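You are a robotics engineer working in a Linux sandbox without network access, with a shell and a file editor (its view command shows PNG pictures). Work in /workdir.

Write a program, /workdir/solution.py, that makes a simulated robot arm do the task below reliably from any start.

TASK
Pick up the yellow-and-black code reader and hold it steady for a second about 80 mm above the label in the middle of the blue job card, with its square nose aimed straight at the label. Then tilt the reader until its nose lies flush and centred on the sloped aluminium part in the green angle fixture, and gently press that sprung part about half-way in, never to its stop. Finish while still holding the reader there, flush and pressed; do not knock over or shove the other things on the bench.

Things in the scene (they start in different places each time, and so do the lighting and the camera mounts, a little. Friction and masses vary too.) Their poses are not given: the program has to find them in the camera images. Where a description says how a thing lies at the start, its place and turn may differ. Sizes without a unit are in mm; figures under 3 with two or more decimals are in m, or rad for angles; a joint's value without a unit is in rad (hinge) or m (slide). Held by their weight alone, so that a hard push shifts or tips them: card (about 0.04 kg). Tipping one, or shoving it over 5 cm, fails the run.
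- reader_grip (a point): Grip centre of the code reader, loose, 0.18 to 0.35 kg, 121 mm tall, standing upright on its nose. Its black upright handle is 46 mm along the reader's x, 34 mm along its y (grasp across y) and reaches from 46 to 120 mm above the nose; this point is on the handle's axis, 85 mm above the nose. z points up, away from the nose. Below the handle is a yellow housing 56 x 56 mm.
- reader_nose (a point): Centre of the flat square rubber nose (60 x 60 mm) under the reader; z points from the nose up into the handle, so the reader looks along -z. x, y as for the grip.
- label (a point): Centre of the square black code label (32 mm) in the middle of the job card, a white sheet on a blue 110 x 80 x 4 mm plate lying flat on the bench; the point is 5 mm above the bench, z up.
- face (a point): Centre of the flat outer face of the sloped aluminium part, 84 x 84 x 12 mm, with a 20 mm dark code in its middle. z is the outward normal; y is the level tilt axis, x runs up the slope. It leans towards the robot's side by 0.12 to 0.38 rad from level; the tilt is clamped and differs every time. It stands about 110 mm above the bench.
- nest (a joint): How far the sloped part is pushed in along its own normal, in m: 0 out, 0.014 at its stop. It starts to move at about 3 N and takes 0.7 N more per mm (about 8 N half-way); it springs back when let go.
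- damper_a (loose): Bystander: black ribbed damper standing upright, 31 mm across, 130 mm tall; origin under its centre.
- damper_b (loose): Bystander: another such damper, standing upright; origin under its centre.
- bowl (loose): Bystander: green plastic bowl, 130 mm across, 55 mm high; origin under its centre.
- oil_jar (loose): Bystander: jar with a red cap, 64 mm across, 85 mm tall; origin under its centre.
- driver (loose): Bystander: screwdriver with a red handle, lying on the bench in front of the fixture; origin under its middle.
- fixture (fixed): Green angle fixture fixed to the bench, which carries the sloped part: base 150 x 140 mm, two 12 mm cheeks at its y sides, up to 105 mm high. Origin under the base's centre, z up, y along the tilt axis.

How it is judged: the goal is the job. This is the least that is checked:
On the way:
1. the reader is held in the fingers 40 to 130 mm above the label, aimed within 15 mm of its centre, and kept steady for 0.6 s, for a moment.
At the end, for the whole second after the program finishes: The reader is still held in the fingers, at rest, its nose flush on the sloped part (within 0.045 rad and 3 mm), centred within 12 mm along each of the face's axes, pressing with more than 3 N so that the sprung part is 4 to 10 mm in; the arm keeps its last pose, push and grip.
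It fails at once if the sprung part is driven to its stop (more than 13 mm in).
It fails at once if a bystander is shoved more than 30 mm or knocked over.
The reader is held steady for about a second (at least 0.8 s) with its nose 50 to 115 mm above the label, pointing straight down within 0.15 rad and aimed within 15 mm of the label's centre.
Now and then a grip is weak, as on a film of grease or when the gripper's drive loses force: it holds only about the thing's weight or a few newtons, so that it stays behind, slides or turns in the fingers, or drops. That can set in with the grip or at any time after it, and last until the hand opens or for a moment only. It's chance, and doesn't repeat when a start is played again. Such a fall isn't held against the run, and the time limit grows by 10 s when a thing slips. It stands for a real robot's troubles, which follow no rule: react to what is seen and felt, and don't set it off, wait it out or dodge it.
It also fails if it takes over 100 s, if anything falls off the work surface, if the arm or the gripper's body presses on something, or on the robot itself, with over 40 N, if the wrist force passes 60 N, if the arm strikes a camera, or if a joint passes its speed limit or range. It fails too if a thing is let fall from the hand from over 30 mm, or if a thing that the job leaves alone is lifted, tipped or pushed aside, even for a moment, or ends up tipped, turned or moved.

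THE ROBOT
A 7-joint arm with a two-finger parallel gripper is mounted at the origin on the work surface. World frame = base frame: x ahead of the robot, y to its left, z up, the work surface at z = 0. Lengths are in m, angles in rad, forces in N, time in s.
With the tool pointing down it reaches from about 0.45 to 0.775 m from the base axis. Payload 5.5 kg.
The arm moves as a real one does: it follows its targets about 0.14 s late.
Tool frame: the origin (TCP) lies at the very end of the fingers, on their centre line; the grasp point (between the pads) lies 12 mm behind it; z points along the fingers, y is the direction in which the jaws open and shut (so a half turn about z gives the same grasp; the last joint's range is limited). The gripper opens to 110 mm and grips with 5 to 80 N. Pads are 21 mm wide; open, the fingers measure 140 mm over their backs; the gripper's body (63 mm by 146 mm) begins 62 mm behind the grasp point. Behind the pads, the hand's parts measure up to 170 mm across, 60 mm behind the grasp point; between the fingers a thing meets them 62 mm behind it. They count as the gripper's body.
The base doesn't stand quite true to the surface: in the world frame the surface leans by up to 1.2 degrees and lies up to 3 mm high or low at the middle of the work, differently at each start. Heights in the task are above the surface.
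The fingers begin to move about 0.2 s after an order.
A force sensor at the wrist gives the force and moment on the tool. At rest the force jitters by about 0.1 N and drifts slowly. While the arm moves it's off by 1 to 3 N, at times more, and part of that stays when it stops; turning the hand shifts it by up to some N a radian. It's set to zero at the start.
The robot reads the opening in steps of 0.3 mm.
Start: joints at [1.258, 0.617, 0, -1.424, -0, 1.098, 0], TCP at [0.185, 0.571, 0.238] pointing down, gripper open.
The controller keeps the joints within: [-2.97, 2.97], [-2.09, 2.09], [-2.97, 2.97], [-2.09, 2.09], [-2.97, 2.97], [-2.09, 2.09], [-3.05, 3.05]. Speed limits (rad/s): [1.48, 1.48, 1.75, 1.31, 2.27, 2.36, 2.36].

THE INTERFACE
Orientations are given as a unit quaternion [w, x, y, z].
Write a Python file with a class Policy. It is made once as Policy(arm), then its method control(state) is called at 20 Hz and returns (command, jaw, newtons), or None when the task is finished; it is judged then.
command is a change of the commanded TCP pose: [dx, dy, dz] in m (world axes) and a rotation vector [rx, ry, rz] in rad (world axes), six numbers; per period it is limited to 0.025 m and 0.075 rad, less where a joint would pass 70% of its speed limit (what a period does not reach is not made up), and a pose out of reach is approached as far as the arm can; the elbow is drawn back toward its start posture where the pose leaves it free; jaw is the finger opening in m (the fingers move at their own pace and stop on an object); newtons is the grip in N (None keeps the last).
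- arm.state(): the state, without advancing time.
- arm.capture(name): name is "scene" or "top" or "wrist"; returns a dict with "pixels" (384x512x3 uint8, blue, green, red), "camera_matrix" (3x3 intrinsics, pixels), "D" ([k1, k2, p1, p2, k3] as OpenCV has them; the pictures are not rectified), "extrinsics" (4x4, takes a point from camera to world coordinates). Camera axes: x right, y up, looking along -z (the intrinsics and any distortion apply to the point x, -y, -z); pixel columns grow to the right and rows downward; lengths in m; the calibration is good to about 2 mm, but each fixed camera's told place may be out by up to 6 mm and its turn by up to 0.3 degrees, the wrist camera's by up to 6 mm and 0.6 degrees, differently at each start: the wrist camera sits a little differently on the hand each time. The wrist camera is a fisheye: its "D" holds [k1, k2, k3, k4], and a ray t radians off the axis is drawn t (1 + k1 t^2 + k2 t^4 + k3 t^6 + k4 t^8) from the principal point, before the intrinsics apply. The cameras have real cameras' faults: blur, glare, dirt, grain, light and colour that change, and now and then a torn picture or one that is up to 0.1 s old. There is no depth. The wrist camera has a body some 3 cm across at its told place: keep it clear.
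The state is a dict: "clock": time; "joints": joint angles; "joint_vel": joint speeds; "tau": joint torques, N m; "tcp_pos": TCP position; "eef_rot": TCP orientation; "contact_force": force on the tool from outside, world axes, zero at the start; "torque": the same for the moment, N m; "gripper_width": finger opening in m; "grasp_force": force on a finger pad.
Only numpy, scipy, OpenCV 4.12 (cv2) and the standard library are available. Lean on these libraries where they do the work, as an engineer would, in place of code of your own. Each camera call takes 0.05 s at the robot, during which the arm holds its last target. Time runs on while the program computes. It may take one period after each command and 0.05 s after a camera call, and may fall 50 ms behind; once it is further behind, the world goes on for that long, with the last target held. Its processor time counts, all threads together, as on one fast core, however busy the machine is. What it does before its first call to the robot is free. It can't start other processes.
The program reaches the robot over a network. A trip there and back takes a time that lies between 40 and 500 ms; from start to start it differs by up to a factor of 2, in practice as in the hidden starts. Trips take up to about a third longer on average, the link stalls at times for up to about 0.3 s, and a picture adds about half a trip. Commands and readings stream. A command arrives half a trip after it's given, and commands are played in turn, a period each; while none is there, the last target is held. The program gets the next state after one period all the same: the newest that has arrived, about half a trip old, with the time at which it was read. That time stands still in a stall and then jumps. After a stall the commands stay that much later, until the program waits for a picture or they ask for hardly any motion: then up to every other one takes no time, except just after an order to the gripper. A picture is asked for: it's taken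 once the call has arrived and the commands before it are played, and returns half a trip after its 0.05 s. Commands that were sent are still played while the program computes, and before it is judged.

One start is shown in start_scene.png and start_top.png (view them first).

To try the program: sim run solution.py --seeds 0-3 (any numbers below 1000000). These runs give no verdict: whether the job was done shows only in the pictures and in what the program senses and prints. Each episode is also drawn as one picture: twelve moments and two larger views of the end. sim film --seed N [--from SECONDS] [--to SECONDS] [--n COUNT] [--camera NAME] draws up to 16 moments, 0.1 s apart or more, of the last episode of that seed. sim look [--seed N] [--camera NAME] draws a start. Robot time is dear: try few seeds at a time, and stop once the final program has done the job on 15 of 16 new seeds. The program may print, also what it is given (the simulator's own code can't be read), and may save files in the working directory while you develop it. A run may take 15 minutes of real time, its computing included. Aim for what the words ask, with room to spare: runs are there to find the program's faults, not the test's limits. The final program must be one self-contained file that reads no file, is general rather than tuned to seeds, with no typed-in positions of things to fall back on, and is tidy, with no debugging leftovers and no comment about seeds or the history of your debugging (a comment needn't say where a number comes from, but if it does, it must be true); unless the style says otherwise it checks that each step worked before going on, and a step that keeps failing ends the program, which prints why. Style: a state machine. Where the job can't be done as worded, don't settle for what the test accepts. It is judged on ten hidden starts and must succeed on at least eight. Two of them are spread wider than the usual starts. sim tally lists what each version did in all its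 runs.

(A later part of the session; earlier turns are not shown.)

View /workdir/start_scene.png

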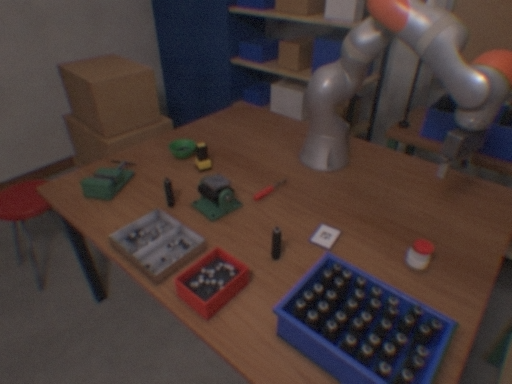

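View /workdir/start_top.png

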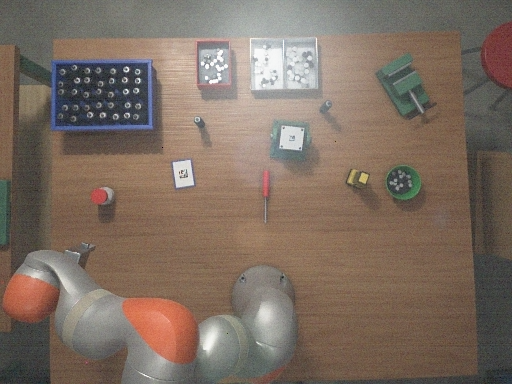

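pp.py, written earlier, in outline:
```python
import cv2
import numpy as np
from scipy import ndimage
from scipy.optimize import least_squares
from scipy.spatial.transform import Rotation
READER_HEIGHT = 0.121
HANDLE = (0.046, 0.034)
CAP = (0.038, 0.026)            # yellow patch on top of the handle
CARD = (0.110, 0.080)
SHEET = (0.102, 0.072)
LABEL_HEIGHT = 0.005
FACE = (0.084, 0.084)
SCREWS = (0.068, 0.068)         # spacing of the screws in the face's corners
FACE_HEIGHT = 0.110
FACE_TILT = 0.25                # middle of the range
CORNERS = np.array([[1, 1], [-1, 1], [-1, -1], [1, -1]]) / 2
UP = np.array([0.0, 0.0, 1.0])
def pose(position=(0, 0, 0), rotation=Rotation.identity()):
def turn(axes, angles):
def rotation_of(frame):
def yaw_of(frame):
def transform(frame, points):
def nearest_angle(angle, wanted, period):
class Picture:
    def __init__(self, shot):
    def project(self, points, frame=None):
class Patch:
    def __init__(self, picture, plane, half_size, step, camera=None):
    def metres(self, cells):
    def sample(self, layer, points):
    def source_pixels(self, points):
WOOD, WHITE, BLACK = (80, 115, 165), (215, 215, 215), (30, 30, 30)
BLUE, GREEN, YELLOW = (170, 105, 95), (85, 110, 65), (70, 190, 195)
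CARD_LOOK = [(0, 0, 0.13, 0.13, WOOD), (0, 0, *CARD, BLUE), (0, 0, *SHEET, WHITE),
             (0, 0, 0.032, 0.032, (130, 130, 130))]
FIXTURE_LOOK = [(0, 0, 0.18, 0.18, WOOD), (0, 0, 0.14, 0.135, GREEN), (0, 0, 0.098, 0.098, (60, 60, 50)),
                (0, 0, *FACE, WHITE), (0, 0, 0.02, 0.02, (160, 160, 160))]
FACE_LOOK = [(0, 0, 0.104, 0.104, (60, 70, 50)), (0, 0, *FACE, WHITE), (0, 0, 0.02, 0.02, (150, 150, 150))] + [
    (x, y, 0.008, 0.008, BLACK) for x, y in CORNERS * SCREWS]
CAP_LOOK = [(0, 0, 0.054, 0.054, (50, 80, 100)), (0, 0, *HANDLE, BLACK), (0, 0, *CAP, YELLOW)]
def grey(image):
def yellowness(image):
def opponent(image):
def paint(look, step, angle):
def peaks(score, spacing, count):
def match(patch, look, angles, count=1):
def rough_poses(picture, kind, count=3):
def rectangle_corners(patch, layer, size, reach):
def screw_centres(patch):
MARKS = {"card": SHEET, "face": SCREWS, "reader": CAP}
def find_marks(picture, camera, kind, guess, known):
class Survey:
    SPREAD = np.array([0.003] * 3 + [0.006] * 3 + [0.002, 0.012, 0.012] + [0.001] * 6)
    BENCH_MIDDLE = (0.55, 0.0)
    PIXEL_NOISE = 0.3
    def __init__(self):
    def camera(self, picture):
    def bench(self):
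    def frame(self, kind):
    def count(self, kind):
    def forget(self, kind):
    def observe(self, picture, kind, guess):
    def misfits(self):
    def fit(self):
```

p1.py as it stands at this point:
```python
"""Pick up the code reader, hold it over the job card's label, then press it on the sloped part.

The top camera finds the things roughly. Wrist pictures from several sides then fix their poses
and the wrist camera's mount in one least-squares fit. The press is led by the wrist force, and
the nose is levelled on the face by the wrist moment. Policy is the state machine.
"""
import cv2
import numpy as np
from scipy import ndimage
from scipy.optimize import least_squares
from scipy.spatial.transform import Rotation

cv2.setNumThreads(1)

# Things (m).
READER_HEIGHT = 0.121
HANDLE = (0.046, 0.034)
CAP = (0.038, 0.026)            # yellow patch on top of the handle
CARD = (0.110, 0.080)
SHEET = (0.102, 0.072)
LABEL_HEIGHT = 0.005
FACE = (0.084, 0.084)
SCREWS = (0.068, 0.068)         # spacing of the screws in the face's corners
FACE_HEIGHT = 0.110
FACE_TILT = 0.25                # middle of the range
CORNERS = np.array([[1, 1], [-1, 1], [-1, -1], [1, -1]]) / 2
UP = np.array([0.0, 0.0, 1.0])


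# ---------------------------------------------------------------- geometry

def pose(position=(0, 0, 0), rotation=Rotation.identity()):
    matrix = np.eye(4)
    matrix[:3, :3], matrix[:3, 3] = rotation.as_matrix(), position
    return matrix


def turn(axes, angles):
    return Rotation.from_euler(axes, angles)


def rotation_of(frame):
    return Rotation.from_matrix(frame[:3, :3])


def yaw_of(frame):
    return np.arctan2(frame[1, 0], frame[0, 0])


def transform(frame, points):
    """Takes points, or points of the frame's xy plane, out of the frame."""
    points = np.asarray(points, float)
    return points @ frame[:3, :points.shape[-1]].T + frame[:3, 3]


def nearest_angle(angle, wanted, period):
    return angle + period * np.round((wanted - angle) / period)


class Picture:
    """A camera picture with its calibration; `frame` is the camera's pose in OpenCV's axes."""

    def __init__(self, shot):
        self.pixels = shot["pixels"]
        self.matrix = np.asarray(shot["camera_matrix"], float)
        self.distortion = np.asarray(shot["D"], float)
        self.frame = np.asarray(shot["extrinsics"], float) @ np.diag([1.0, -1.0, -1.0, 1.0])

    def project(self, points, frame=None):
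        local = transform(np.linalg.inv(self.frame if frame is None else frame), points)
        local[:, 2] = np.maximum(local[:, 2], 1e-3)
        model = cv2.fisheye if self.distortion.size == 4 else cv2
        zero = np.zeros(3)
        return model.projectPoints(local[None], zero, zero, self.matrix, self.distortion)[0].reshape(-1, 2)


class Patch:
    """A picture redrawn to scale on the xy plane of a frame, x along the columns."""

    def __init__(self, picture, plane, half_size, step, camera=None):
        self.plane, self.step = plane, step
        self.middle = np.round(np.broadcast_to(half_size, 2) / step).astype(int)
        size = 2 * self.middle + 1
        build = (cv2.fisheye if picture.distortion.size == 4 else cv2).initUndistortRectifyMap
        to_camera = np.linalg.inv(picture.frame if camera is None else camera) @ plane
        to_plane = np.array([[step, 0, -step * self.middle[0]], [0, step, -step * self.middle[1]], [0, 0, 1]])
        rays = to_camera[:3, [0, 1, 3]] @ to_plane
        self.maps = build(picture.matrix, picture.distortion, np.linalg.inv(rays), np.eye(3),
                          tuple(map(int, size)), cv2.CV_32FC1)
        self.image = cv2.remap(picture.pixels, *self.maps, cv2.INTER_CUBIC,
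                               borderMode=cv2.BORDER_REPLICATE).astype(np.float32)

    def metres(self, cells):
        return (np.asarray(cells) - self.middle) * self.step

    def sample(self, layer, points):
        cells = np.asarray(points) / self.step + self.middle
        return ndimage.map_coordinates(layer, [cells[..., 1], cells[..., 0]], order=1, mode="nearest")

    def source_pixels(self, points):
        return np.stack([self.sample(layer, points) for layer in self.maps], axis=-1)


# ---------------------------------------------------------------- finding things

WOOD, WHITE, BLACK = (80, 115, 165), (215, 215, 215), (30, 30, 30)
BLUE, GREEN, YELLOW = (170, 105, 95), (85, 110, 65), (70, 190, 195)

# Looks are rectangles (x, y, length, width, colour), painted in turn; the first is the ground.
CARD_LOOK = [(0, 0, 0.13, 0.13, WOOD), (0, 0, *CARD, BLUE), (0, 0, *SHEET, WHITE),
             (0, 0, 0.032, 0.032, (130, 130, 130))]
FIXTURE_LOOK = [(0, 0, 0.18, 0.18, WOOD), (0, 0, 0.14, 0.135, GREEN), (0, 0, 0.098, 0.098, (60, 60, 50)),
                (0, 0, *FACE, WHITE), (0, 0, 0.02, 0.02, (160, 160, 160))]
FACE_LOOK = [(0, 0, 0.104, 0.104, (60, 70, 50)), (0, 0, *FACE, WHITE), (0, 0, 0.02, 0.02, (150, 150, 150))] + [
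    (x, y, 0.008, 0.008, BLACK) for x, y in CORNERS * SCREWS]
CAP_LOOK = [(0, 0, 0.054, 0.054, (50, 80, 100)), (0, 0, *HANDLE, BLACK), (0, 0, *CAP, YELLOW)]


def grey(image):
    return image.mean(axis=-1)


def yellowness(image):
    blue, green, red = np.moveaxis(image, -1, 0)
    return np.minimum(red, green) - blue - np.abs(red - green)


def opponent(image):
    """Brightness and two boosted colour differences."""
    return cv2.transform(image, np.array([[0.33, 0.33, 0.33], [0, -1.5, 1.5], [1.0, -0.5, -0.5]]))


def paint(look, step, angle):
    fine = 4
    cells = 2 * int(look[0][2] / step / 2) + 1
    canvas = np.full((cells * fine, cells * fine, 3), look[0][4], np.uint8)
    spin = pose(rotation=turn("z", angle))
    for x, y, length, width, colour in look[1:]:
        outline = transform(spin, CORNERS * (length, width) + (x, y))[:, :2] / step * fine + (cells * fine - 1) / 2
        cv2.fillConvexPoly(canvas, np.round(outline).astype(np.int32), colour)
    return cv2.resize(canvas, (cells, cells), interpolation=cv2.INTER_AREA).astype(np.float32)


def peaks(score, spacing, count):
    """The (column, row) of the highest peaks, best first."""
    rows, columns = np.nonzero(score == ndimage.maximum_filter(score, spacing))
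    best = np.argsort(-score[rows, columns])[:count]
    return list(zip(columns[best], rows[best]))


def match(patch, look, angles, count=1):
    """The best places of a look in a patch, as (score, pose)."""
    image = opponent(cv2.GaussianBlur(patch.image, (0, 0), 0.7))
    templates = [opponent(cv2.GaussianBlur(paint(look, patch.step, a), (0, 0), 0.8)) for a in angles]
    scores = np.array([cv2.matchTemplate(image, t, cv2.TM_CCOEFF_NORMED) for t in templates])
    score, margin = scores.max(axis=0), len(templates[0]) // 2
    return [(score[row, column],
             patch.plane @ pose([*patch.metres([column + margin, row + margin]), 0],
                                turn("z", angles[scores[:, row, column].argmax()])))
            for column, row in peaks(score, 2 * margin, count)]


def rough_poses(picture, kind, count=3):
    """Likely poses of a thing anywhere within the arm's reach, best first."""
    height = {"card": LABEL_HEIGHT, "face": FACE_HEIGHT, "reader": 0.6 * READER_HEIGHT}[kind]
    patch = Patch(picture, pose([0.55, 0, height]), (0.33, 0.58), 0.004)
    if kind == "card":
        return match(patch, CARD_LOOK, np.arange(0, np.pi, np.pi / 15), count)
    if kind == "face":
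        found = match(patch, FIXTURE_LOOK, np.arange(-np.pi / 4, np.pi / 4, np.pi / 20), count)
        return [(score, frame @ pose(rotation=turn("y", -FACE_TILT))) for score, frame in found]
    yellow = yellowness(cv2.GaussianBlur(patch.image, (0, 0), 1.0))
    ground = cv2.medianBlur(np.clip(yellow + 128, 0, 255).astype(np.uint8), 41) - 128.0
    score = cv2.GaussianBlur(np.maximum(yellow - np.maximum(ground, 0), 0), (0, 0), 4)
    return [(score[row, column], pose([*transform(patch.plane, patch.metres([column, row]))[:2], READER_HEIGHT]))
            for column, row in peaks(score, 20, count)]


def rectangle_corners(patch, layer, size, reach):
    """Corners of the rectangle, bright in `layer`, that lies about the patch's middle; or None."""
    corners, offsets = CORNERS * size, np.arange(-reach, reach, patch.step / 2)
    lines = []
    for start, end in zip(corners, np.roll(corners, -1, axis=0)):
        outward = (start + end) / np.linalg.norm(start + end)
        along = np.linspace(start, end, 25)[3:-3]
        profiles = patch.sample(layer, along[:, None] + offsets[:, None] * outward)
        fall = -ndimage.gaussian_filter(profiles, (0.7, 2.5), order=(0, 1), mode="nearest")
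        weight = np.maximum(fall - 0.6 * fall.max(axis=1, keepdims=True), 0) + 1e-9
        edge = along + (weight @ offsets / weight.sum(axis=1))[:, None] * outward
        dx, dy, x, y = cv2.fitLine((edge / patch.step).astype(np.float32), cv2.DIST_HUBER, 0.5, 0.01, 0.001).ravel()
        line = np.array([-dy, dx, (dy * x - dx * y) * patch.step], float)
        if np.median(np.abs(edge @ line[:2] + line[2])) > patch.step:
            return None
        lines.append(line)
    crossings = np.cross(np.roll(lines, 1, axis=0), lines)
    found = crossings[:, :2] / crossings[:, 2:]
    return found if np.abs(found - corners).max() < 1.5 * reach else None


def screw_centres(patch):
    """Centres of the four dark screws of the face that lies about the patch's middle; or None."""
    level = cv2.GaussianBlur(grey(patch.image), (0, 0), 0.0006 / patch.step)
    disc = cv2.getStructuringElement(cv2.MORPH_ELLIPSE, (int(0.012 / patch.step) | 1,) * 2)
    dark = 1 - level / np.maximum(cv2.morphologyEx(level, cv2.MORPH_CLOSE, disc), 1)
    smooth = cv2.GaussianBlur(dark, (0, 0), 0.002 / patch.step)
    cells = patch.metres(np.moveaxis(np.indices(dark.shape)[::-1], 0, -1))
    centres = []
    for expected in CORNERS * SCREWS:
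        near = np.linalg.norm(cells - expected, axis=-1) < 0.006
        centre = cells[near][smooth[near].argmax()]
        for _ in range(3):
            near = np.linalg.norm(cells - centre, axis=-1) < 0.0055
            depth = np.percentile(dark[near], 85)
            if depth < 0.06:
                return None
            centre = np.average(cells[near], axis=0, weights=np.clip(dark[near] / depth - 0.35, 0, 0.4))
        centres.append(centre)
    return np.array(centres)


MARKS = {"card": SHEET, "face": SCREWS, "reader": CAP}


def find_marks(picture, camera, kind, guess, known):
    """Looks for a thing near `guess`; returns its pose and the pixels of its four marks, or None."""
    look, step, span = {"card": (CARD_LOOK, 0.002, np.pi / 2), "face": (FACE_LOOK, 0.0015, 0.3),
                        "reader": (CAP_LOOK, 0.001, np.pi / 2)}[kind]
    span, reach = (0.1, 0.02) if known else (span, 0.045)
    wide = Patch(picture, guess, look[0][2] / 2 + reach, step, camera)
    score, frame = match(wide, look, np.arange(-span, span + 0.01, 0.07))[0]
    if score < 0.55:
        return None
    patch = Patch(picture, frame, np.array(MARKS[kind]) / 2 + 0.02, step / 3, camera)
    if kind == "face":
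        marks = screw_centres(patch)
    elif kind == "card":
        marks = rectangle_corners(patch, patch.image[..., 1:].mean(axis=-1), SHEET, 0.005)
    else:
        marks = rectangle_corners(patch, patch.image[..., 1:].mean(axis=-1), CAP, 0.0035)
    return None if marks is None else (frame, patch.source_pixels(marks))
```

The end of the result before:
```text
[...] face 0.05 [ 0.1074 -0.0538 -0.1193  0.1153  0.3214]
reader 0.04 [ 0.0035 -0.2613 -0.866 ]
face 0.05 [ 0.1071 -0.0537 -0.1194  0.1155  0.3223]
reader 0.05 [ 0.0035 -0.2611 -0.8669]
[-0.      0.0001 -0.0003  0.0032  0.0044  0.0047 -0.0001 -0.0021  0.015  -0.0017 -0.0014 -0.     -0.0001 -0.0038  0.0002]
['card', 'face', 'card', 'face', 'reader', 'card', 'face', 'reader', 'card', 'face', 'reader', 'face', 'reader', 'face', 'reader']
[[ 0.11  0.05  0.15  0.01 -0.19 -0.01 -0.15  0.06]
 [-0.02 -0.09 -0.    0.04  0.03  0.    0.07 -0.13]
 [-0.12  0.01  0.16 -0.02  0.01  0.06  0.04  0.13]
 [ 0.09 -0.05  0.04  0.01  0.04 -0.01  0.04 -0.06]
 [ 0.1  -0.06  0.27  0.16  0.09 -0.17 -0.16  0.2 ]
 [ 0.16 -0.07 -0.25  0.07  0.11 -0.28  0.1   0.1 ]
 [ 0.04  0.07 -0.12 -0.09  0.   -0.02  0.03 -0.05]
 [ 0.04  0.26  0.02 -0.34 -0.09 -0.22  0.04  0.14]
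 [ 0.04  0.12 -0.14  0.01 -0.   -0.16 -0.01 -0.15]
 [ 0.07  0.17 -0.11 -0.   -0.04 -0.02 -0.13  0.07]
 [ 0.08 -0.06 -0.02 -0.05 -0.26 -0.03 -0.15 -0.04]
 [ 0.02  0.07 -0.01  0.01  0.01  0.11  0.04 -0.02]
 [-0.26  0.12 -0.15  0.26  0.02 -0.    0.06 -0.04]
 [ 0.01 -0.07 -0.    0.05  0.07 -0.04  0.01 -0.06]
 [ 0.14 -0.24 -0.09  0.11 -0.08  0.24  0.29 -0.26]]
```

```bash
cd /workdir; sed -i 's/^CAP = (0.038, 0.026)/CAP = (0.034, 0.026)/; s/^SHEET = (0.102, 0.072)/SHEET = (0.100, 0.070)/' p1.py
cat > p3.py <<'E'


# ---------------------------------------------------------------- the job
PERIOD = 0.05
DOWN = Rotation.from_matrix(np.diag([-1.0, 1.0, -1.0]))
GRIP_DEPTH = 0.064
SENSOR_BACK = 0.158

class StepFailed(Exception):
    pass

def azimuth(point):
    return np.arctan2(point[1], point[0])

def upright(position, heading):
    return pose(position, turn("z", heading) * DOWN)

class Policy:
    def __init__(self, arm):
        self.arm = arm
        self.state = arm.state()
        self.target = self.tool()
        self.jaw, self.newtons = 0.11, 60.0
        self.survey = Survey()
        self.steps = self.run()

    def control(self, state):
        self.state = state
        return next(self.steps, None)

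    def tool(self):
        return pose(self.state["tcp_pos"], Rotation.from_quat(self.state["eef_rot"], scalar_first=True))

    def command(self, target):
        change = np.r_[target[:3, 3] - self.target[:3, 3], (rotation_of(target) * rotation_of(self.target).inv()).as_rotvec()]
        self.target = target
        yield change, self.jaw, self.newtons

    def hold(self, seconds):
        for _ in range(round(seconds / PERIOD)):
            yield from self.command(self.target)

    def move(self, goal, speed=0.35, spin=1.2):
        start = self.target
        ends = [np.array([np.hypot(*f[:2, 3]), azimuth(f[:3, 3]), f[2, 3]]) for f in (start, goal)]
        swing = (rotation_of(goal) * rotation_of(start).inv()).as_rotvec()
        distance = np.linalg.norm(goal[:3, 3] - start[:3, 3])
        seconds = max(1.6 * distance / speed, 1.6 * np.linalg.norm(swing) / spin, 2.4 * np.sqrt(distance), 0.2)
        for share in (1 - np.cos(np.linspace(0, np.pi, int(seconds / PERIOD) + 2)[1:])) / 2:
            radius, angle, height = ends[0] + share * (ends[1] - ends[0])
            yield from self.command(pose([radius * np.cos(angle), radius * np.sin(angle), height],
                                         Rotation.from_rotvec(share * swing) * rotation_of(start)))

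    def settle(self):
        for _ in range(60):
            yield from self.hold(PERIOD)
            off = np.linalg.inv(self.target) @ self.tool()
            if np.linalg.norm(off[:3, 3]) < 0.001 and rotation_of(off).magnitude() < 0.004:
                return
        print('not settled', off)

    def wrench(self, seconds=0.4):
        readings = []
        for _ in range(round(seconds / PERIOD)):
            yield from self.hold(PERIOD)
            readings.append(np.r_[self.state["contact_force"], self.state["torque"]])
        return np.mean(readings, axis=0)

    def picture(self, name="wrist"):
        picture = Picture(self.arm.capture(name))
        self.state = self.arm.state()
        return picture

    def view(self, kind, guess, heading, shift, height):
        spot = guess[:3, 3] + shift - 0.05 * np.array([np.cos(heading), np.sin(heading), 0])
        radius = np.hypot(*spot[:2])
        spot *= np.clip(radius, 0.45, 0.74) / radius
        yield from self.move(upright([*spot[:2], height], heading))
        yield from self.hold(0.45)
        self.survey.observe(self.picture(), kind, guess)
        print(kind, self.state['clock'], self.survey.count(kind), self.survey.things.get(kind), np.abs(self.state['joint_vel']).max(), np.linalg.norm(self.target[:3,3]-self.state['tcp_pos']))

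    def run(self):
        top = self.picture("top")
        rough = {k: rough_poses(top, k)[0][1] for k in MARKS}
        S = self.survey
        for kind in (["card","face"] if rough["card"][1,3] > rough["face"][1,3] else ["face","card"]):
            g = rough[kind]; a = azimuth(g[:3,3])
            if kind == "card":
                yield from self.view(kind, g, a, np.zeros(3), 0.2)
            else:
                yield from self.view(kind, g, a + 0.8, np.array([0, 0.04, 0]), 0.2)
                yield from self.view(kind, g, a, np.array([-0.06, 0, 0]), 0.19)
                yield from self.view(kind, g, a - 0.8, np.array([0.02, -0.04, 0]), 0.19)
        g = rough["reader"]; a = azimuth(g[:3,3])
        yield from self.view("reader", g, a, np.zeros(3), 0.2)
        heading = nearest_angle(yaw_of(S.frame("reader")), a, np.pi)
        self.jaw = 0.066
        yield from self.view("reader", S.frame("reader"), heading, 0.05*np.array([np.cos(heading), np.sin(heading), 0]), 0.165)
        print(S.shared, np.sqrt((S.misfits()**2).mean(axis=1)))
        cap = S.frame("reader")
        flip = turn("z", heading - nearest_angle(yaw_of(cap), heading, 2*np.pi))
        flip = turn("z", nearest_angle(0, heading - yaw_of(cap), np.pi))
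        grasp = cap @ pose([0, 0, GRIP_DEPTH - READER_HEIGHT], flip * DOWN)
        yield from self.move(grasp @ pose([0,0,-0.08]))
        yield from self.move(grasp, 0.12)
        yield from self.settle()
        w0 = yield from self.wrench()
        self.picture()
        self.jaw = 0.0
        yield from self.hold(1.5)
        self.picture()
        print('grip', self.state['clock'], self.state['gripper_width'], self.state['grasp_force'], (yield from self.wrench()) - w0)
        lift = self.target.copy(); lift[2,3] += 0.02
        yield from self.move(lift); yield from self.settle()
        print('weight', (yield from self.wrench()) - w0)
        self.picture()
        lift = lift.copy(); lift[2,3] = 0.17 + GRIP_DEPTH
        yield from self.move(lift)
        label = S.frame("card")[:3,3]; face = S.frame("face")
        side = min((-np.pi/2, np.pi/2), key=lambda s: abs(yaw_of(face) + s - heading))
        h = yaw_of(face) + side
        yield from self.move(upright([*label[:2], lift[2,3]], h))
        yield from self.move(upright(label + (0.08 + GRIP_DEPTH) * UP, h))
        yield from self.settle()
        print('hover', self.state['clock'], (yield from self.wrench(1.0)) - w0, self.state['joints'])
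        self.picture()
        yield from self.move(upright([*label[:2], lift[2,3]], h))
        contact = face @ pose(rotation=turn("z", side) * DOWN)
        tool_at = lambda depth, rv=(0,0,0): contact @ pose([0,0,depth], Rotation.from_rotvec(rv)) @ pose([0,0,-GRIP_DEPTH])
        yield from self.move(tool_at(-0.07))
        yield from self.move(tool_at(-0.012))
        yield from self.settle()
        self.picture()
        zero = yield from self.wrench()
        print('standoff', self.state['clock'], zero - w0, self.state['joints'])
        depth = -0.012
        Rc = contact[:3,:3]
        def read():
            nose = np.linalg.inv(contact) @ self.tool() @ pose([0,0,GRIP_DEPTH])
            return nose[2,3], -(self.state['contact_force'] - zero[:3]) @ Rc[:,2]
        for i in range(110):
            d, f = read()
            want = d + (0.006 if f < 2 else (8 - max(f,3)) / 700)
            depth += np.clip(0.2*(want - depth), -0.0004, 0.0004)
            if i % 4 == 0: print(round(self.state['clock'],2), round(depth*1e3,2), round(d*1e3,2), round(f,2))
            yield from self.command(tool_at(depth))
        self.picture()
        for rv in ([0,0,0],[.01,0,0],[.02,0,0],[-.01,0,0],[-.02,0,0],[0,0,0],[0,.01,0],[0,.02,0],[0,-.01,0],[0,-.02,0],[0,0,0]):
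            yield from self.move(tool_at(depth, rv)); yield from self.hold(1.0)
            w = (yield from self.wrench()) - zero
            F, T = w[:3] @ Rc, w[3:] @ Rc
            M = T - np.cross([0,0,SENSOR_BACK+GRIP_DEPTH], F)
            print(rv, F, T, M / -F[2] * 1e3)
E
cat > devtail.py <<'E'

import pickle as _pk, time as _t
np.set_printoptions(precision=4, suppress=True, linewidth=170)
_Base = Policy
class _Arm:
    def __init__(s, arm, caps): s.a, s.caps = arm, caps
    def state(s): return s.a.state()
    def capture(s, n):
        c = s.a.capture(n); s.caps.append((n, c, s.a.state())); return c
class Policy(_Base):
    def __init__(s, arm):
        s._caps, s._log = [], []
        super().__init__(_Arm(arm, s._caps))
    def control(s, st):
        r = None
        try:
            r = super().control(st)
            s._log.append((dict(st), s.target.copy(), s.jaw))
        finally:
            if r is None or (st['clock'] > 97 and len(s._log) % 40 == 0):
                s._name = getattr(s, '_name', None) or 'data/r%d.pkl' % (_t.time() * 1000 % 1e9)
                _pk.dump((s._caps, s._log, s.survey.shared, s.survey.things), open(s._name, 'wb')); print(s._name)
        return r
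E
cat p1.py p2.py p3.py devtail.py > dev.py; sim run dev.py --seeds 2-3
```

```text
seed 2: ran (60.66 s, 0.52 s of it while the program computed)
  peaks (forces smoothed over 0.04 s; joint_speed as a share of its limit): {'wrist_N': 6.4, 'joint_speed': 0.51}
  printed:
    face 5.0333 1 [ 0.0953 -0.0662 -0.0517  0.1139  0.3015] 0.004846184430196747 0.00011698989013257598
    face 7.125 2 [ 0.098  -0.0626 -0.0538  0.1141  0.3016] 0.0183437878632133 5.8793419873079424e-05
    face 9.2583 2 [ 0.098  -0.0626 -0.0538  0.1141  0.3016] 0.015759819705402602 5.204753337717914e-05
    card 11.35 1 [-0.051  -0.2109  2.6357] 0.01033054813910956 4.0632548147672184e-05
    reader 14.6583 1 [0.0092 0.2862 1.5404] 0.009671963173523278 6.752697399845194e-05
    reader 17.325 2 [0.0097 0.2861 1.5372] 0.011242628316821037 3.56765188479547e-05
    [-0.0001 -0.0029 -0.0013  0.0043 -0.0001  0.0015 -0.0001  0.0088 -0.0005 -0.0006 -0.0004  0.0002  0.0001  0.0002 -0.0001] [0.0462 0.0236 0.1087 0.1492 0.1957]
    grip 22.2583 0.033858 59.906668066978455 [ 0.7005 -0.1118 -0.5788  0.005  -0.1176 -0.0007]
    weight [-0.1383 -0.0637 -2.7531  0.0044 -0.0036 -0.0011]
    hover 29.1667 [-0.2535 -0.0861 -2.6606  0.0211 -0.0065  0.0013] [-0.3792  0.6282 -0.0296 -1.6821  0.0236  0.8319 -1.9335]
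    standoff 34.8667 [-0.0057 -0.0728 -2.7943  0.0327  0.6154  0.009 ] [-0.1309  0.5914  0.0253 -1.663   0.0215  0.5856 -1.6441]
    34.87 -11.6 -11.91 0.02
    35.06 -10.0 -11.89 -0.04
    35.23 -8.4 -11.91 -0.08
    35.47 -6.8 -11.08 0.05
    35.66 -5.2 -9.56 0.11
    35.87 -3.63 -7.89 0.11
    36.08 -2.05 -6.24 0.02
    36.27 -0.46 -4.63 0.17
    36.46 1.13 -3.18 0.29
    36.67 2.73 -1.5 0.31
    36.83 4.26 -0.2 0.01
    37.06 5.86 1.51 2.93
    37.27 7.44 3.18 3.97
    37.42 8.18 4.3 4.89
    37.59 8.43 5.66 5.97
    37.88 8.59 7.65 7.32
    38.07 8.72 8.12 7.44
    38.26 8.93 8.41 7.49
    38.46 8.95 8.61 7.7
    38.67 8.98 8.82 8.01
    38.87 8.92 8.89 7.97
    39.03 8.98 8.93 7.85
    39.23 8.98 8.93 7.99
    39.46 8.99 8.91 7.9
    39.65 9.01 8.93 8.01
    39.83 9.06 8.95 7.83
    40.06 9.01 8.97 7.98
    40.2 9.03 8.97 8.0
    [0, 0, 0] [-0.2764  1.4276 -7.9723] [-0.5614 -0.086   0.0032] [-30.6643  -3.091    0.3975]
    [0.01, 0, 0] [ 0.2318  1.4503 -8.0945] [-0.5831  0.0345 -0.0002] [-32.264   -2.0926  -0.0243]
    [0.02, 0, 0] [ 0.0621  1.5173 -8.3557] [-0.6044  0.0227  0.004 ] [-32.0229   1.0697   0.4835]
    [-0.01, 0, 0] [-0.3245  2.0917 -7.6452] [-0.5141 -0.0916  0.0107] [-6.5089 -2.5636  1.405 ]
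    [-0.02, 0, 0] [-0.3315  2.6492 -7.8148] [-0.4683 -0.1046 -0.0024] [15.3385 -3.9708 -0.3055]
    [0, 0, 0] [ 0.1844  1.3833 -7.8881] [-0.5677  0.0494 -0.0007] [-33.0386   1.0765  -0.083 ]
    [0, 0.01, 0] [ 0.8274  1.2126 -8.0265] [-0.5526  0.046  -0.0421] [-35.3159 -17.1515  -5.2391]
    [0, 0.02, 0] [ 0.8721  1.5193 -8.0956] [-0.563   0.0615 -0.0367] [-27.8776 -16.3222  -4.5292]
    [0, -0.01, 0] [-1.4326  1.4479 -8.0786] [-0.5326 -0.1445  0.0486] [-26.1386  21.4814   6.0202]
    [0, -0.02, 0] [-1.7561  1.3437 -8.0578] [-0.516  -0.1967  0.0478] [-27.0135  23.9712   5.9363]
    [0, 0, 0] [-0.0892  1.5454 -7.8475] [-0.5608 -0.0089  0.0044] [-27.7433   1.385    0.5621]
    data/r213770119.pkl
seed 3: ran (60.94 s, 0.51 s of it while the program computed)
  peaks (forces smoothed over 0.04 s; joint_speed as a share of its limit): {'wrist_N': 6.25, 'joint_speed': 0.44}
  printed:
    card 3.9917 1 [-0.0549  0.2052  2.9723] 0.00835483543632539 5.184107899895073e-05
    face 6.4583 1 [ 0.0277 -0.015  -0.0486  0.117   0.2875] 0.0033535177350644155 3.6613923949597126e-05
    face 8.75 2 [ 0.0286 -0.0155 -0.0491  0.1173  0.2861] 0.005999925375312602 6.296259421423146e-05
    face 11.05 3 [ 0.0288 -0.0154 -0.0489  0.1172  0.2887] 0.008387598344045087 4.0027919027667486e-05
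    reader 13.2667 1 [-0.0236 -0.2485  1.3714] 0.008586824295786763 3.0237539053568772e-05
    reader 16.6083 2 [-0.0233 -0.2485  1.3699] 0.007851632506911814 9.91056527009173e-05
    [ 0.0007  0.0002 -0.0004  0.0005  0.0031  0.0014 -0.0002  0.0078 -0.0047 -0.0001  0.      0.0001  0.0001 -0.0002  0.    ] [0.0223 0.0275 0.0465 0.0578 0.1823 0.1921]
    grip 22.125 0.033858 59.47499871253967 [-0.0716 -0.2855 -1.4725 -0.0555  0.0356  0.0028]
    weight [ 0.1125 -0.0002 -2.3089 -0.0031 -0.0036  0.0025]
    hover 28.975 [ 0.1131 -0.0812 -2.0699  0.0177 -0.0133  0.0021] [ 0.3558  0.6122  0.0455 -1.7008 -0.0354  0.8295  2.039 ]
    standoff 34.8583 [ 0.1564 -0.0304 -2.1168  0.0269  0.5467  0.0026] [-0.0128  0.4586 -0.0208 -1.8716  0.0232  0.5222  1.5722]
    34.86 -11.6 -11.91 -0.04
    35.09 -10.0 -11.9 0.13
    35.24 -8.4 -11.93 -0.05
    35.48 -6.9 -11.52 0.21
    35.62 -5.63 -10.5 0.17
    35.85 -4.24 -8.71 0.05
    36.05 -2.68 -7.21 -0.13
    36.28 -1.16 -5.66 0.17
    36.46 0.16 -4.56 0.3
    36.64 1.46 -3.18 0.31
    36.89 3.06 -1.27 0.23
    36.95 4.28 -0.86 -0.03
    37.27 5.64 1.06 2.09
    37.48 7.24 2.13 2.74
    37.58 8.6 2.77 3.23
    37.89 9.31 4.81 4.47
    38.09 9.57 6.25 5.48
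    38.28 9.71 7.72 6.62
    38.42 9.85 8.53 6.94
    38.67 9.91 9.47 7.59
    38.89 9.99 9.64 7.71
    39.09 9.95 9.74 7.9
    39.29 9.94 9.86 7.85
    39.48 9.99 9.91 7.92
    39.61 9.92 9.9 8.06
    39.88 9.89 9.86 8.03
    40.01 9.89 9.9 8.01
    40.22 9.85 9.87 8.0
    [0, 0, 0] [ 0.1761 -0.501  -7.9858] [ 0.3401 -0.0111  0.0249] [28.6668 -6.2866  3.122 ]
    [0.01, 0, 0] [ 0.3954 -0.517  -7.7013] [0.3002 0.0189 0.0318] [24.0717 -8.9373  4.1265]
    [0.02, 0, 0] [ 0.3972 -1.7794 -7.5278] [0.2439 0.0049 0.0314] [-20.073  -11.0569   4.1661]
    [-0.01, 0, 0] [ 0.2627 -0.549  -7.8914] [0.3816 0.0142 0.0206] [32.9169 -5.5948  2.6065]
    [-0.02, 0, 0] [ 0.4121 -0.6687 -8.2294] [0.4326 0.0047 0.0171] [ 34.5321 -10.5509   2.0729]
    [0, 0, 0] [ 0.227  -0.5531 -7.7247] [ 0.3385 -0.0122  0.0202] [27.918  -8.1013  2.6172]
    [0, 0.01, 0] [ 1.1532 -0.5755 -7.8114] [0.3342 0.0927 0.0334] [ 26.425  -20.9091   4.2806]
    [0, 0.02, 0] [ 1.3032 -0.5855 -8.0436] [0.3261 0.1198 0.0271] [ 24.3822 -21.0689   3.3687]
    [0, -0.01, 0] [-1.3767 -0.4834 -7.7924] [ 0.3427 -0.1826 -0.0371] [30.2109 15.7855 -4.7667]
    [0, -0.02, 0] [-1.5268 -0.471  -7.979 ] [ 0.3488 -0.2013 -0.0346] [30.6106 17.2526 -4.3357]
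    [0, 0, 0] [ 0.3756 -0.5538 -7.7341] [0.338  0.0017 0.0189] [ 27.8125 -10.5613   2.4484]
    data/r213771278.pkl
seed 2 drawn, picture: /workdir/pics/film_3_2.png
seed 3 drawn, picture: /workdir/pics/film_3_3.png
2 run
```

```bash
cd /workdir; cat > show.py <<'E'
import pickle,cv2,numpy as np,sys
c=pickle.load(open(sys.argv[1],'rb'))[0]
idx=[int(i) for i in sys.argv[2:]] or range(1,len(c))
I=[]
for i in idx:
    im=c[i][1]['pixels'].copy(); cv2.putText(im,f"{i} t={c[i][2]['clock']:.1f}",(5,15),0,.5,(255,255,255)); I.append(im)
while len(I)%3: I.append(I[0]*0)
cv2.imwrite('m.png',np.vstack([np.hstack(I[i:i+3]) for i in range(0,len(I),3)]))
E
python3 show.py data/r213770119.pkl
```

View /workdir/m.png

View /workdir/pics/film_3_2.png

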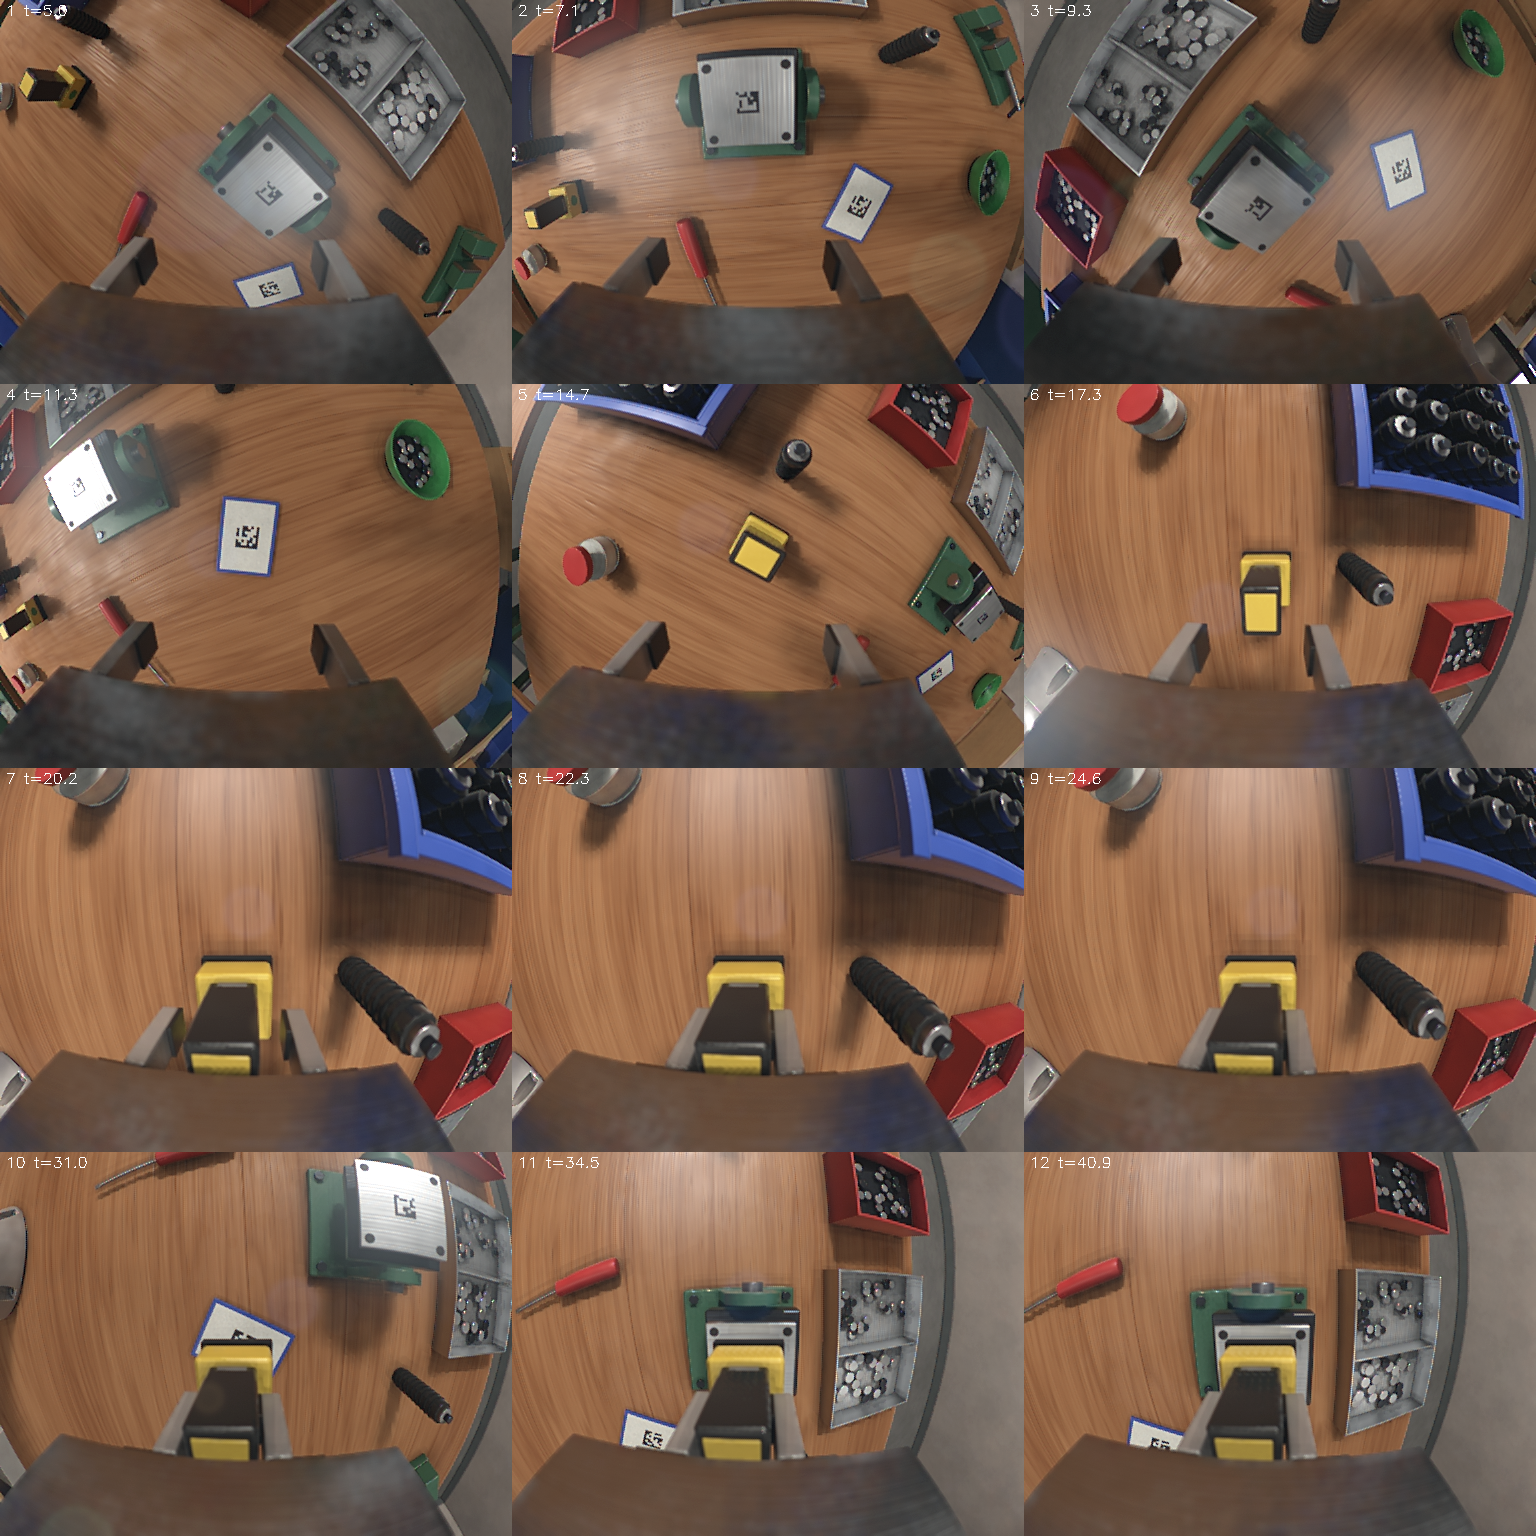

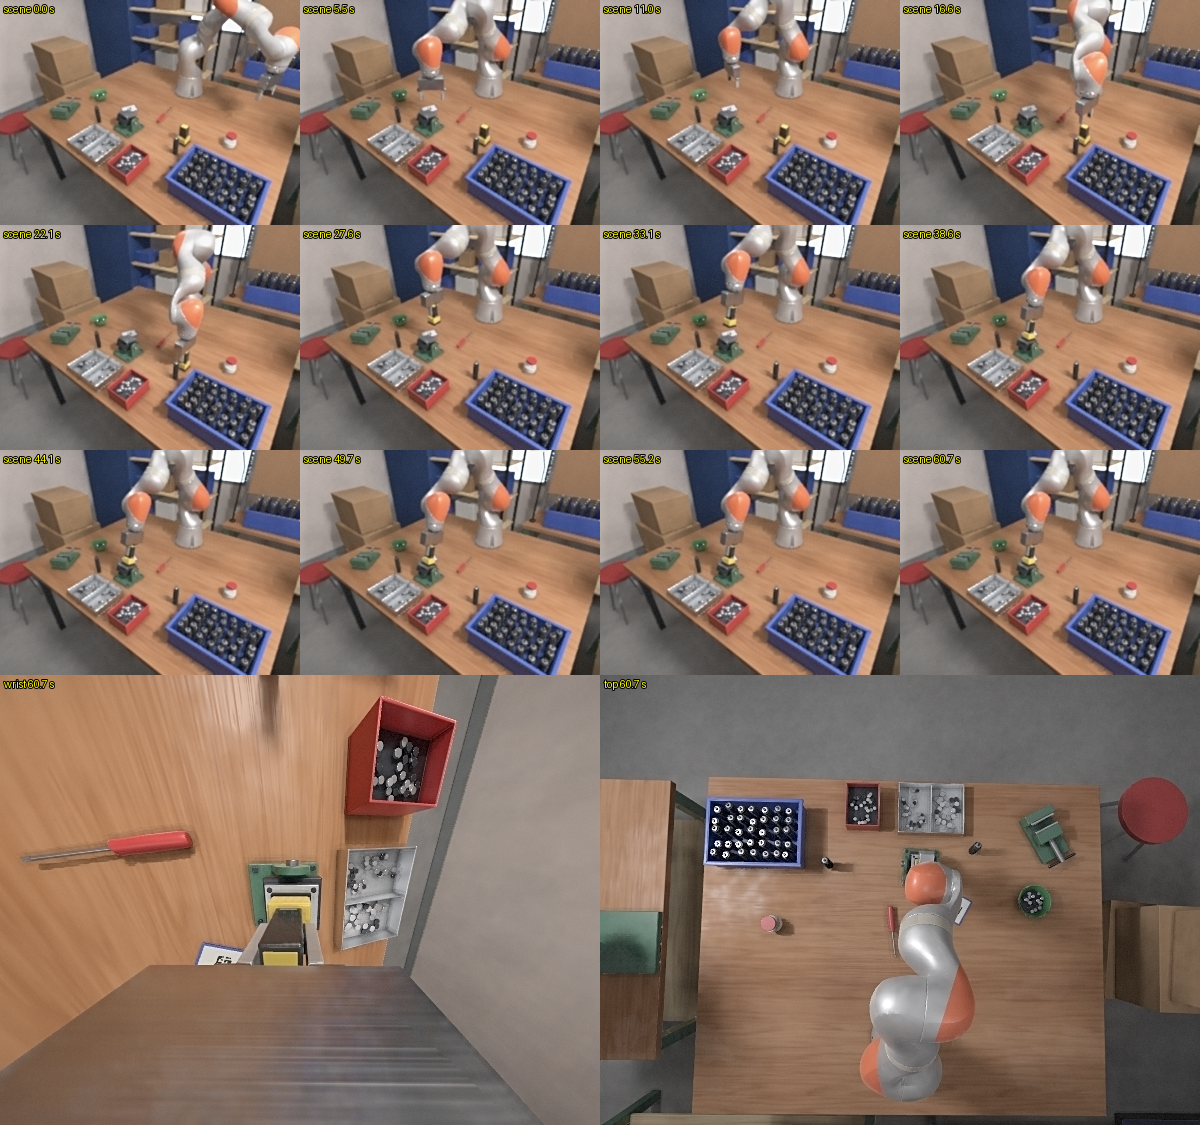

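```bash
cd /workdir; cat > p2b.py <<'E'


# ---------------------------------------------------------------- the reader in the hand

def box(length, width, near, far, y=0.0):
    return np.array([[cx, cy + y, z] for z in (near, far) for cx, cy in CORNERS * (length, width)])


# In the nose frame: its origin is the middle of the nose and its z points out of it, as the tool's does.
HOUSING_BOX = box(0.055, 0.055, -0.010, -0.046)
HANDLE_BOX = box(*HANDLE, -0.046, -0.120)
CAP_BOX = box(*CAP, -0.120, -READER_HEIGHT)
FINGER_BOXES = [box(0.021, 0.012, 0.0, -0.06, y) for y in (-0.023, 0.023)]      # in the tool frame


def nose_in_tool(seat):
    """`seat` is how the reader has moved in the fingers: along x, along z, and turned about y."""
    x, z, pitch = seat
    return pose([x, 0, z - PAD_BACK], turn("y", pitch)) @ pose([0, 0, GRIP_DEPTH + PAD_BACK])


def measure_seat(picture, camera, tool):
    """Fits the reader's yellow parts to a wrist picture; returns the seat and their overlap, 0 to 1."""
    centre = np.array([-0.025, 0.0, 0.0])
    patch = Patch(picture, tool @ pose(centre), (0.062, 0.05), 0.0008, camera)
    eye = (np.linalg.inv(tool) @ camera)[:3, 3]
    image = cv2.GaussianBlur(patch.image, (0, 0), 0.8)
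    yellow = yellowness(image) / (grey(image) + 20)
    high, ground = np.percentile(yellow, 96), np.median(yellow)
    seen = np.clip(2 * (yellow - ground) / max(high - ground, 0.2) - 0.5, 0, 1)

    def outline(points):
        flat = eye[:2] + (points - eye)[:, :2] * (eye[2] / np.minimum(eye[2] - points[:, 2:], -0.01))
        return cv2.convexHull(np.round(16 * ((flat - centre[:2]) / patch.step + patch.middle)).astype(np.int32))

    fingers = [(outline(points), 0) for points in FINGER_BOXES]

    def mismatch(seat):
        nose = nose_in_tool(seat)
        housing, handle, cap = (outline(transform(nose, points)) for points in (HOUSING_BOX, HANDLE_BOX, CAP_BOX))
        canvas = np.zeros(seen.shape, np.uint8)
        for polygon, value in [(housing, 255), *fingers, (handle, 0), (cap, 255)]:
            cv2.fillConvexPoly(canvas, polygon, value, cv2.LINE_AA, 4)
        drawn = canvas.astype(np.float32) / 255
        return 1 - 2 * np.vdot(drawn, seen) / (drawn.sum() + seen.sum() + 1)

    grid = itertools.product((-0.01, 0, 0.01), np.arange(-0.016, 0.06, 0.008), np.arange(-0.6, 0.61, 0.15))
    starts = sorted(map(np.array, grid), key=mismatch)[:2]
    simplex = np.vstack([np.zeros(3), np.diag([0.004, 0.005, 0.08])])
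    fits = [minimize(mismatch, start, method="Nelder-Mead",
                     options={"initial_simplex": start + simplex, "xatol": 1e-3, "fatol": 2e-4})
            for start in starts]
    best = min(fits, key=lambda fit: fit.fun)
    return best.x, 1 - best.fun
E
sed -i 's/^import cv2$/import itertools\n\nimport cv2/; s/import least_squares/import least_squares, minimize/' p1.py
cat p1.py p2.py p2b.py > pp.py; echo "
GRIP_DEPTH=0.064
PAD_BACK=0.012" >> pp.py
cat > t3.py <<'E'
from pp import *
import pickle,glob,time,sys
np.set_printoptions(precision=4,suppress=True,linewidth=150)
def tool(st): return pose(st["tcp_pos"], Rotation.from_quat(st["eef_rot"], scalar_first=True))
for f in sys.argv[1:]:
    c,l,sh,th=pickle.load(open(f,'rb')); S=Survey(); S.shared=sh; S.things=th
    for i,(n,cap,st) in enumerate(c):
        if n!='wrist': continue
        P=Picture(cap)
        if st['gripper_width']<0.04:
            t=time.time(); print(i,measure_seat(P,S.camera(P),tool(st)),round(time.time()-t,2))
        else:
            for k in th:
                g=S.frame(k)
                if np.linalg.norm(P.frame[:2,3]-g[:2,3])>0.2: continue
                look,step={"card": (CARD_LOOK, 0.002), "face": (FACE_LOOK, 0.0015),"reader": (CAP_LOOK, 0.001)}[k]
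                sc=match(Patch(P,g,look[0][2]/2+.02,step,S.camera(P)),look,[0.])[0][0]
                r=find_marks(P,S.camera(P),k,g,True)
                print(i,k,round(sc,2),None if r is None else (r[1]-P.project(transform(g,CORNERS*MARKS[k]),S.camera(P))).ravel().round(2))
E
python3 t3.py data/r*.pkl
```

```text
1 face 0.71 [ 0.11 -0.09 -0.15  0.06  0.   -0.    0.12 -0.05]
2 face 0.78 [-0.07 -0.1  -0.07  0.15  0.06  0.15  0.07 -0.14]
2 card 0.94 [-0.92 -0.26 -0.94  0.09 -0.96  0.26 -0.89 -0.16]
3 face 0.46 None
3 card 0.93 [-0.74  0.43 -1.02  0.96 -0.79  1.09 -0.68  0.42]
4 card 0.95 [-0.05 -0.27 -0.24  0.05  0.05  0.36  0.24 -0.22]
5 reader 0.86 [ 0.07  0.11 -0.06 -0.09  0.04 -0.03 -0.02  0.02]
6 reader 0.89 [ 0.32 -0.23 -0.11  0.28 -0.07  0.34 -0.16 -0.4 ]
7 reader 0.44 None
8 (array([ 0.0034,  0.0032, -0.0047]), np.float64(0.9223836064338684)) 0.05
9 (array([ 0.0034,  0.0032, -0.0038]), np.float64(0.9204967617988586)) 0.05
10 (array([ 0.0029,  0.003 , -0.0067]), np.float64(0.9161173701286316)) 0.05
11 (array([ 0.0013, -0.0005,  0.0118]), np.float64(0.9107220768928528)) 0.05
12 (array([ 0.0036,  0.0042, -0.0122]), np.float64(0.9084491729736328)) 0.05
1 card 0.93 [ 0.03 -0.09  0.05  0.04 -0.19  0.02  0.03  0.09]
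2 face 0.7 [ 0.02 -0.11 -0.08  0.02 -0.02  0.07  0.07 -0.02]
3 face 0.82 [-0.03 -0.05 -0.    0.05 -0.05 -0.    0.1  -0.05]
4 face 0.58 [-0.08  0.06  0.02  0.12  0.03 -0.1   0.1  -0.06]
4 reader 0.9 [-0.02  0.18 -0.05 -0.03  0.12 -0.15 -0.07  0.23]
5 reader 0.84 [ 0.26  0.22 -0.15  0.08  0.05 -0.2  -0.12 -0.05]
6 reader 0.86 [-0.06 -0.32 -0.11  0.17  0.37  0.15 -0.19 -0.02]
7 reader 0.22 None
8 (array([0.0026, 0.0027, 0.0077]), np.float64(0.8961929082870483)) 0.06
9 (array([0.0023, 0.0026, 0.007 ]), np.float64(0.8985173106193542)) 0.05
10 (array([0.0022, 0.0026, 0.009 ]), np.float64(0.8819107413291931)) 0.05
11 (array([0.0042, 0.0011, 0.0633]), np.float64(0.833869993686676)) 0.05
12 (array([0.0043, 0.001 , 0.0657]), np.float64(0.8185162544250488)) 0.05
```

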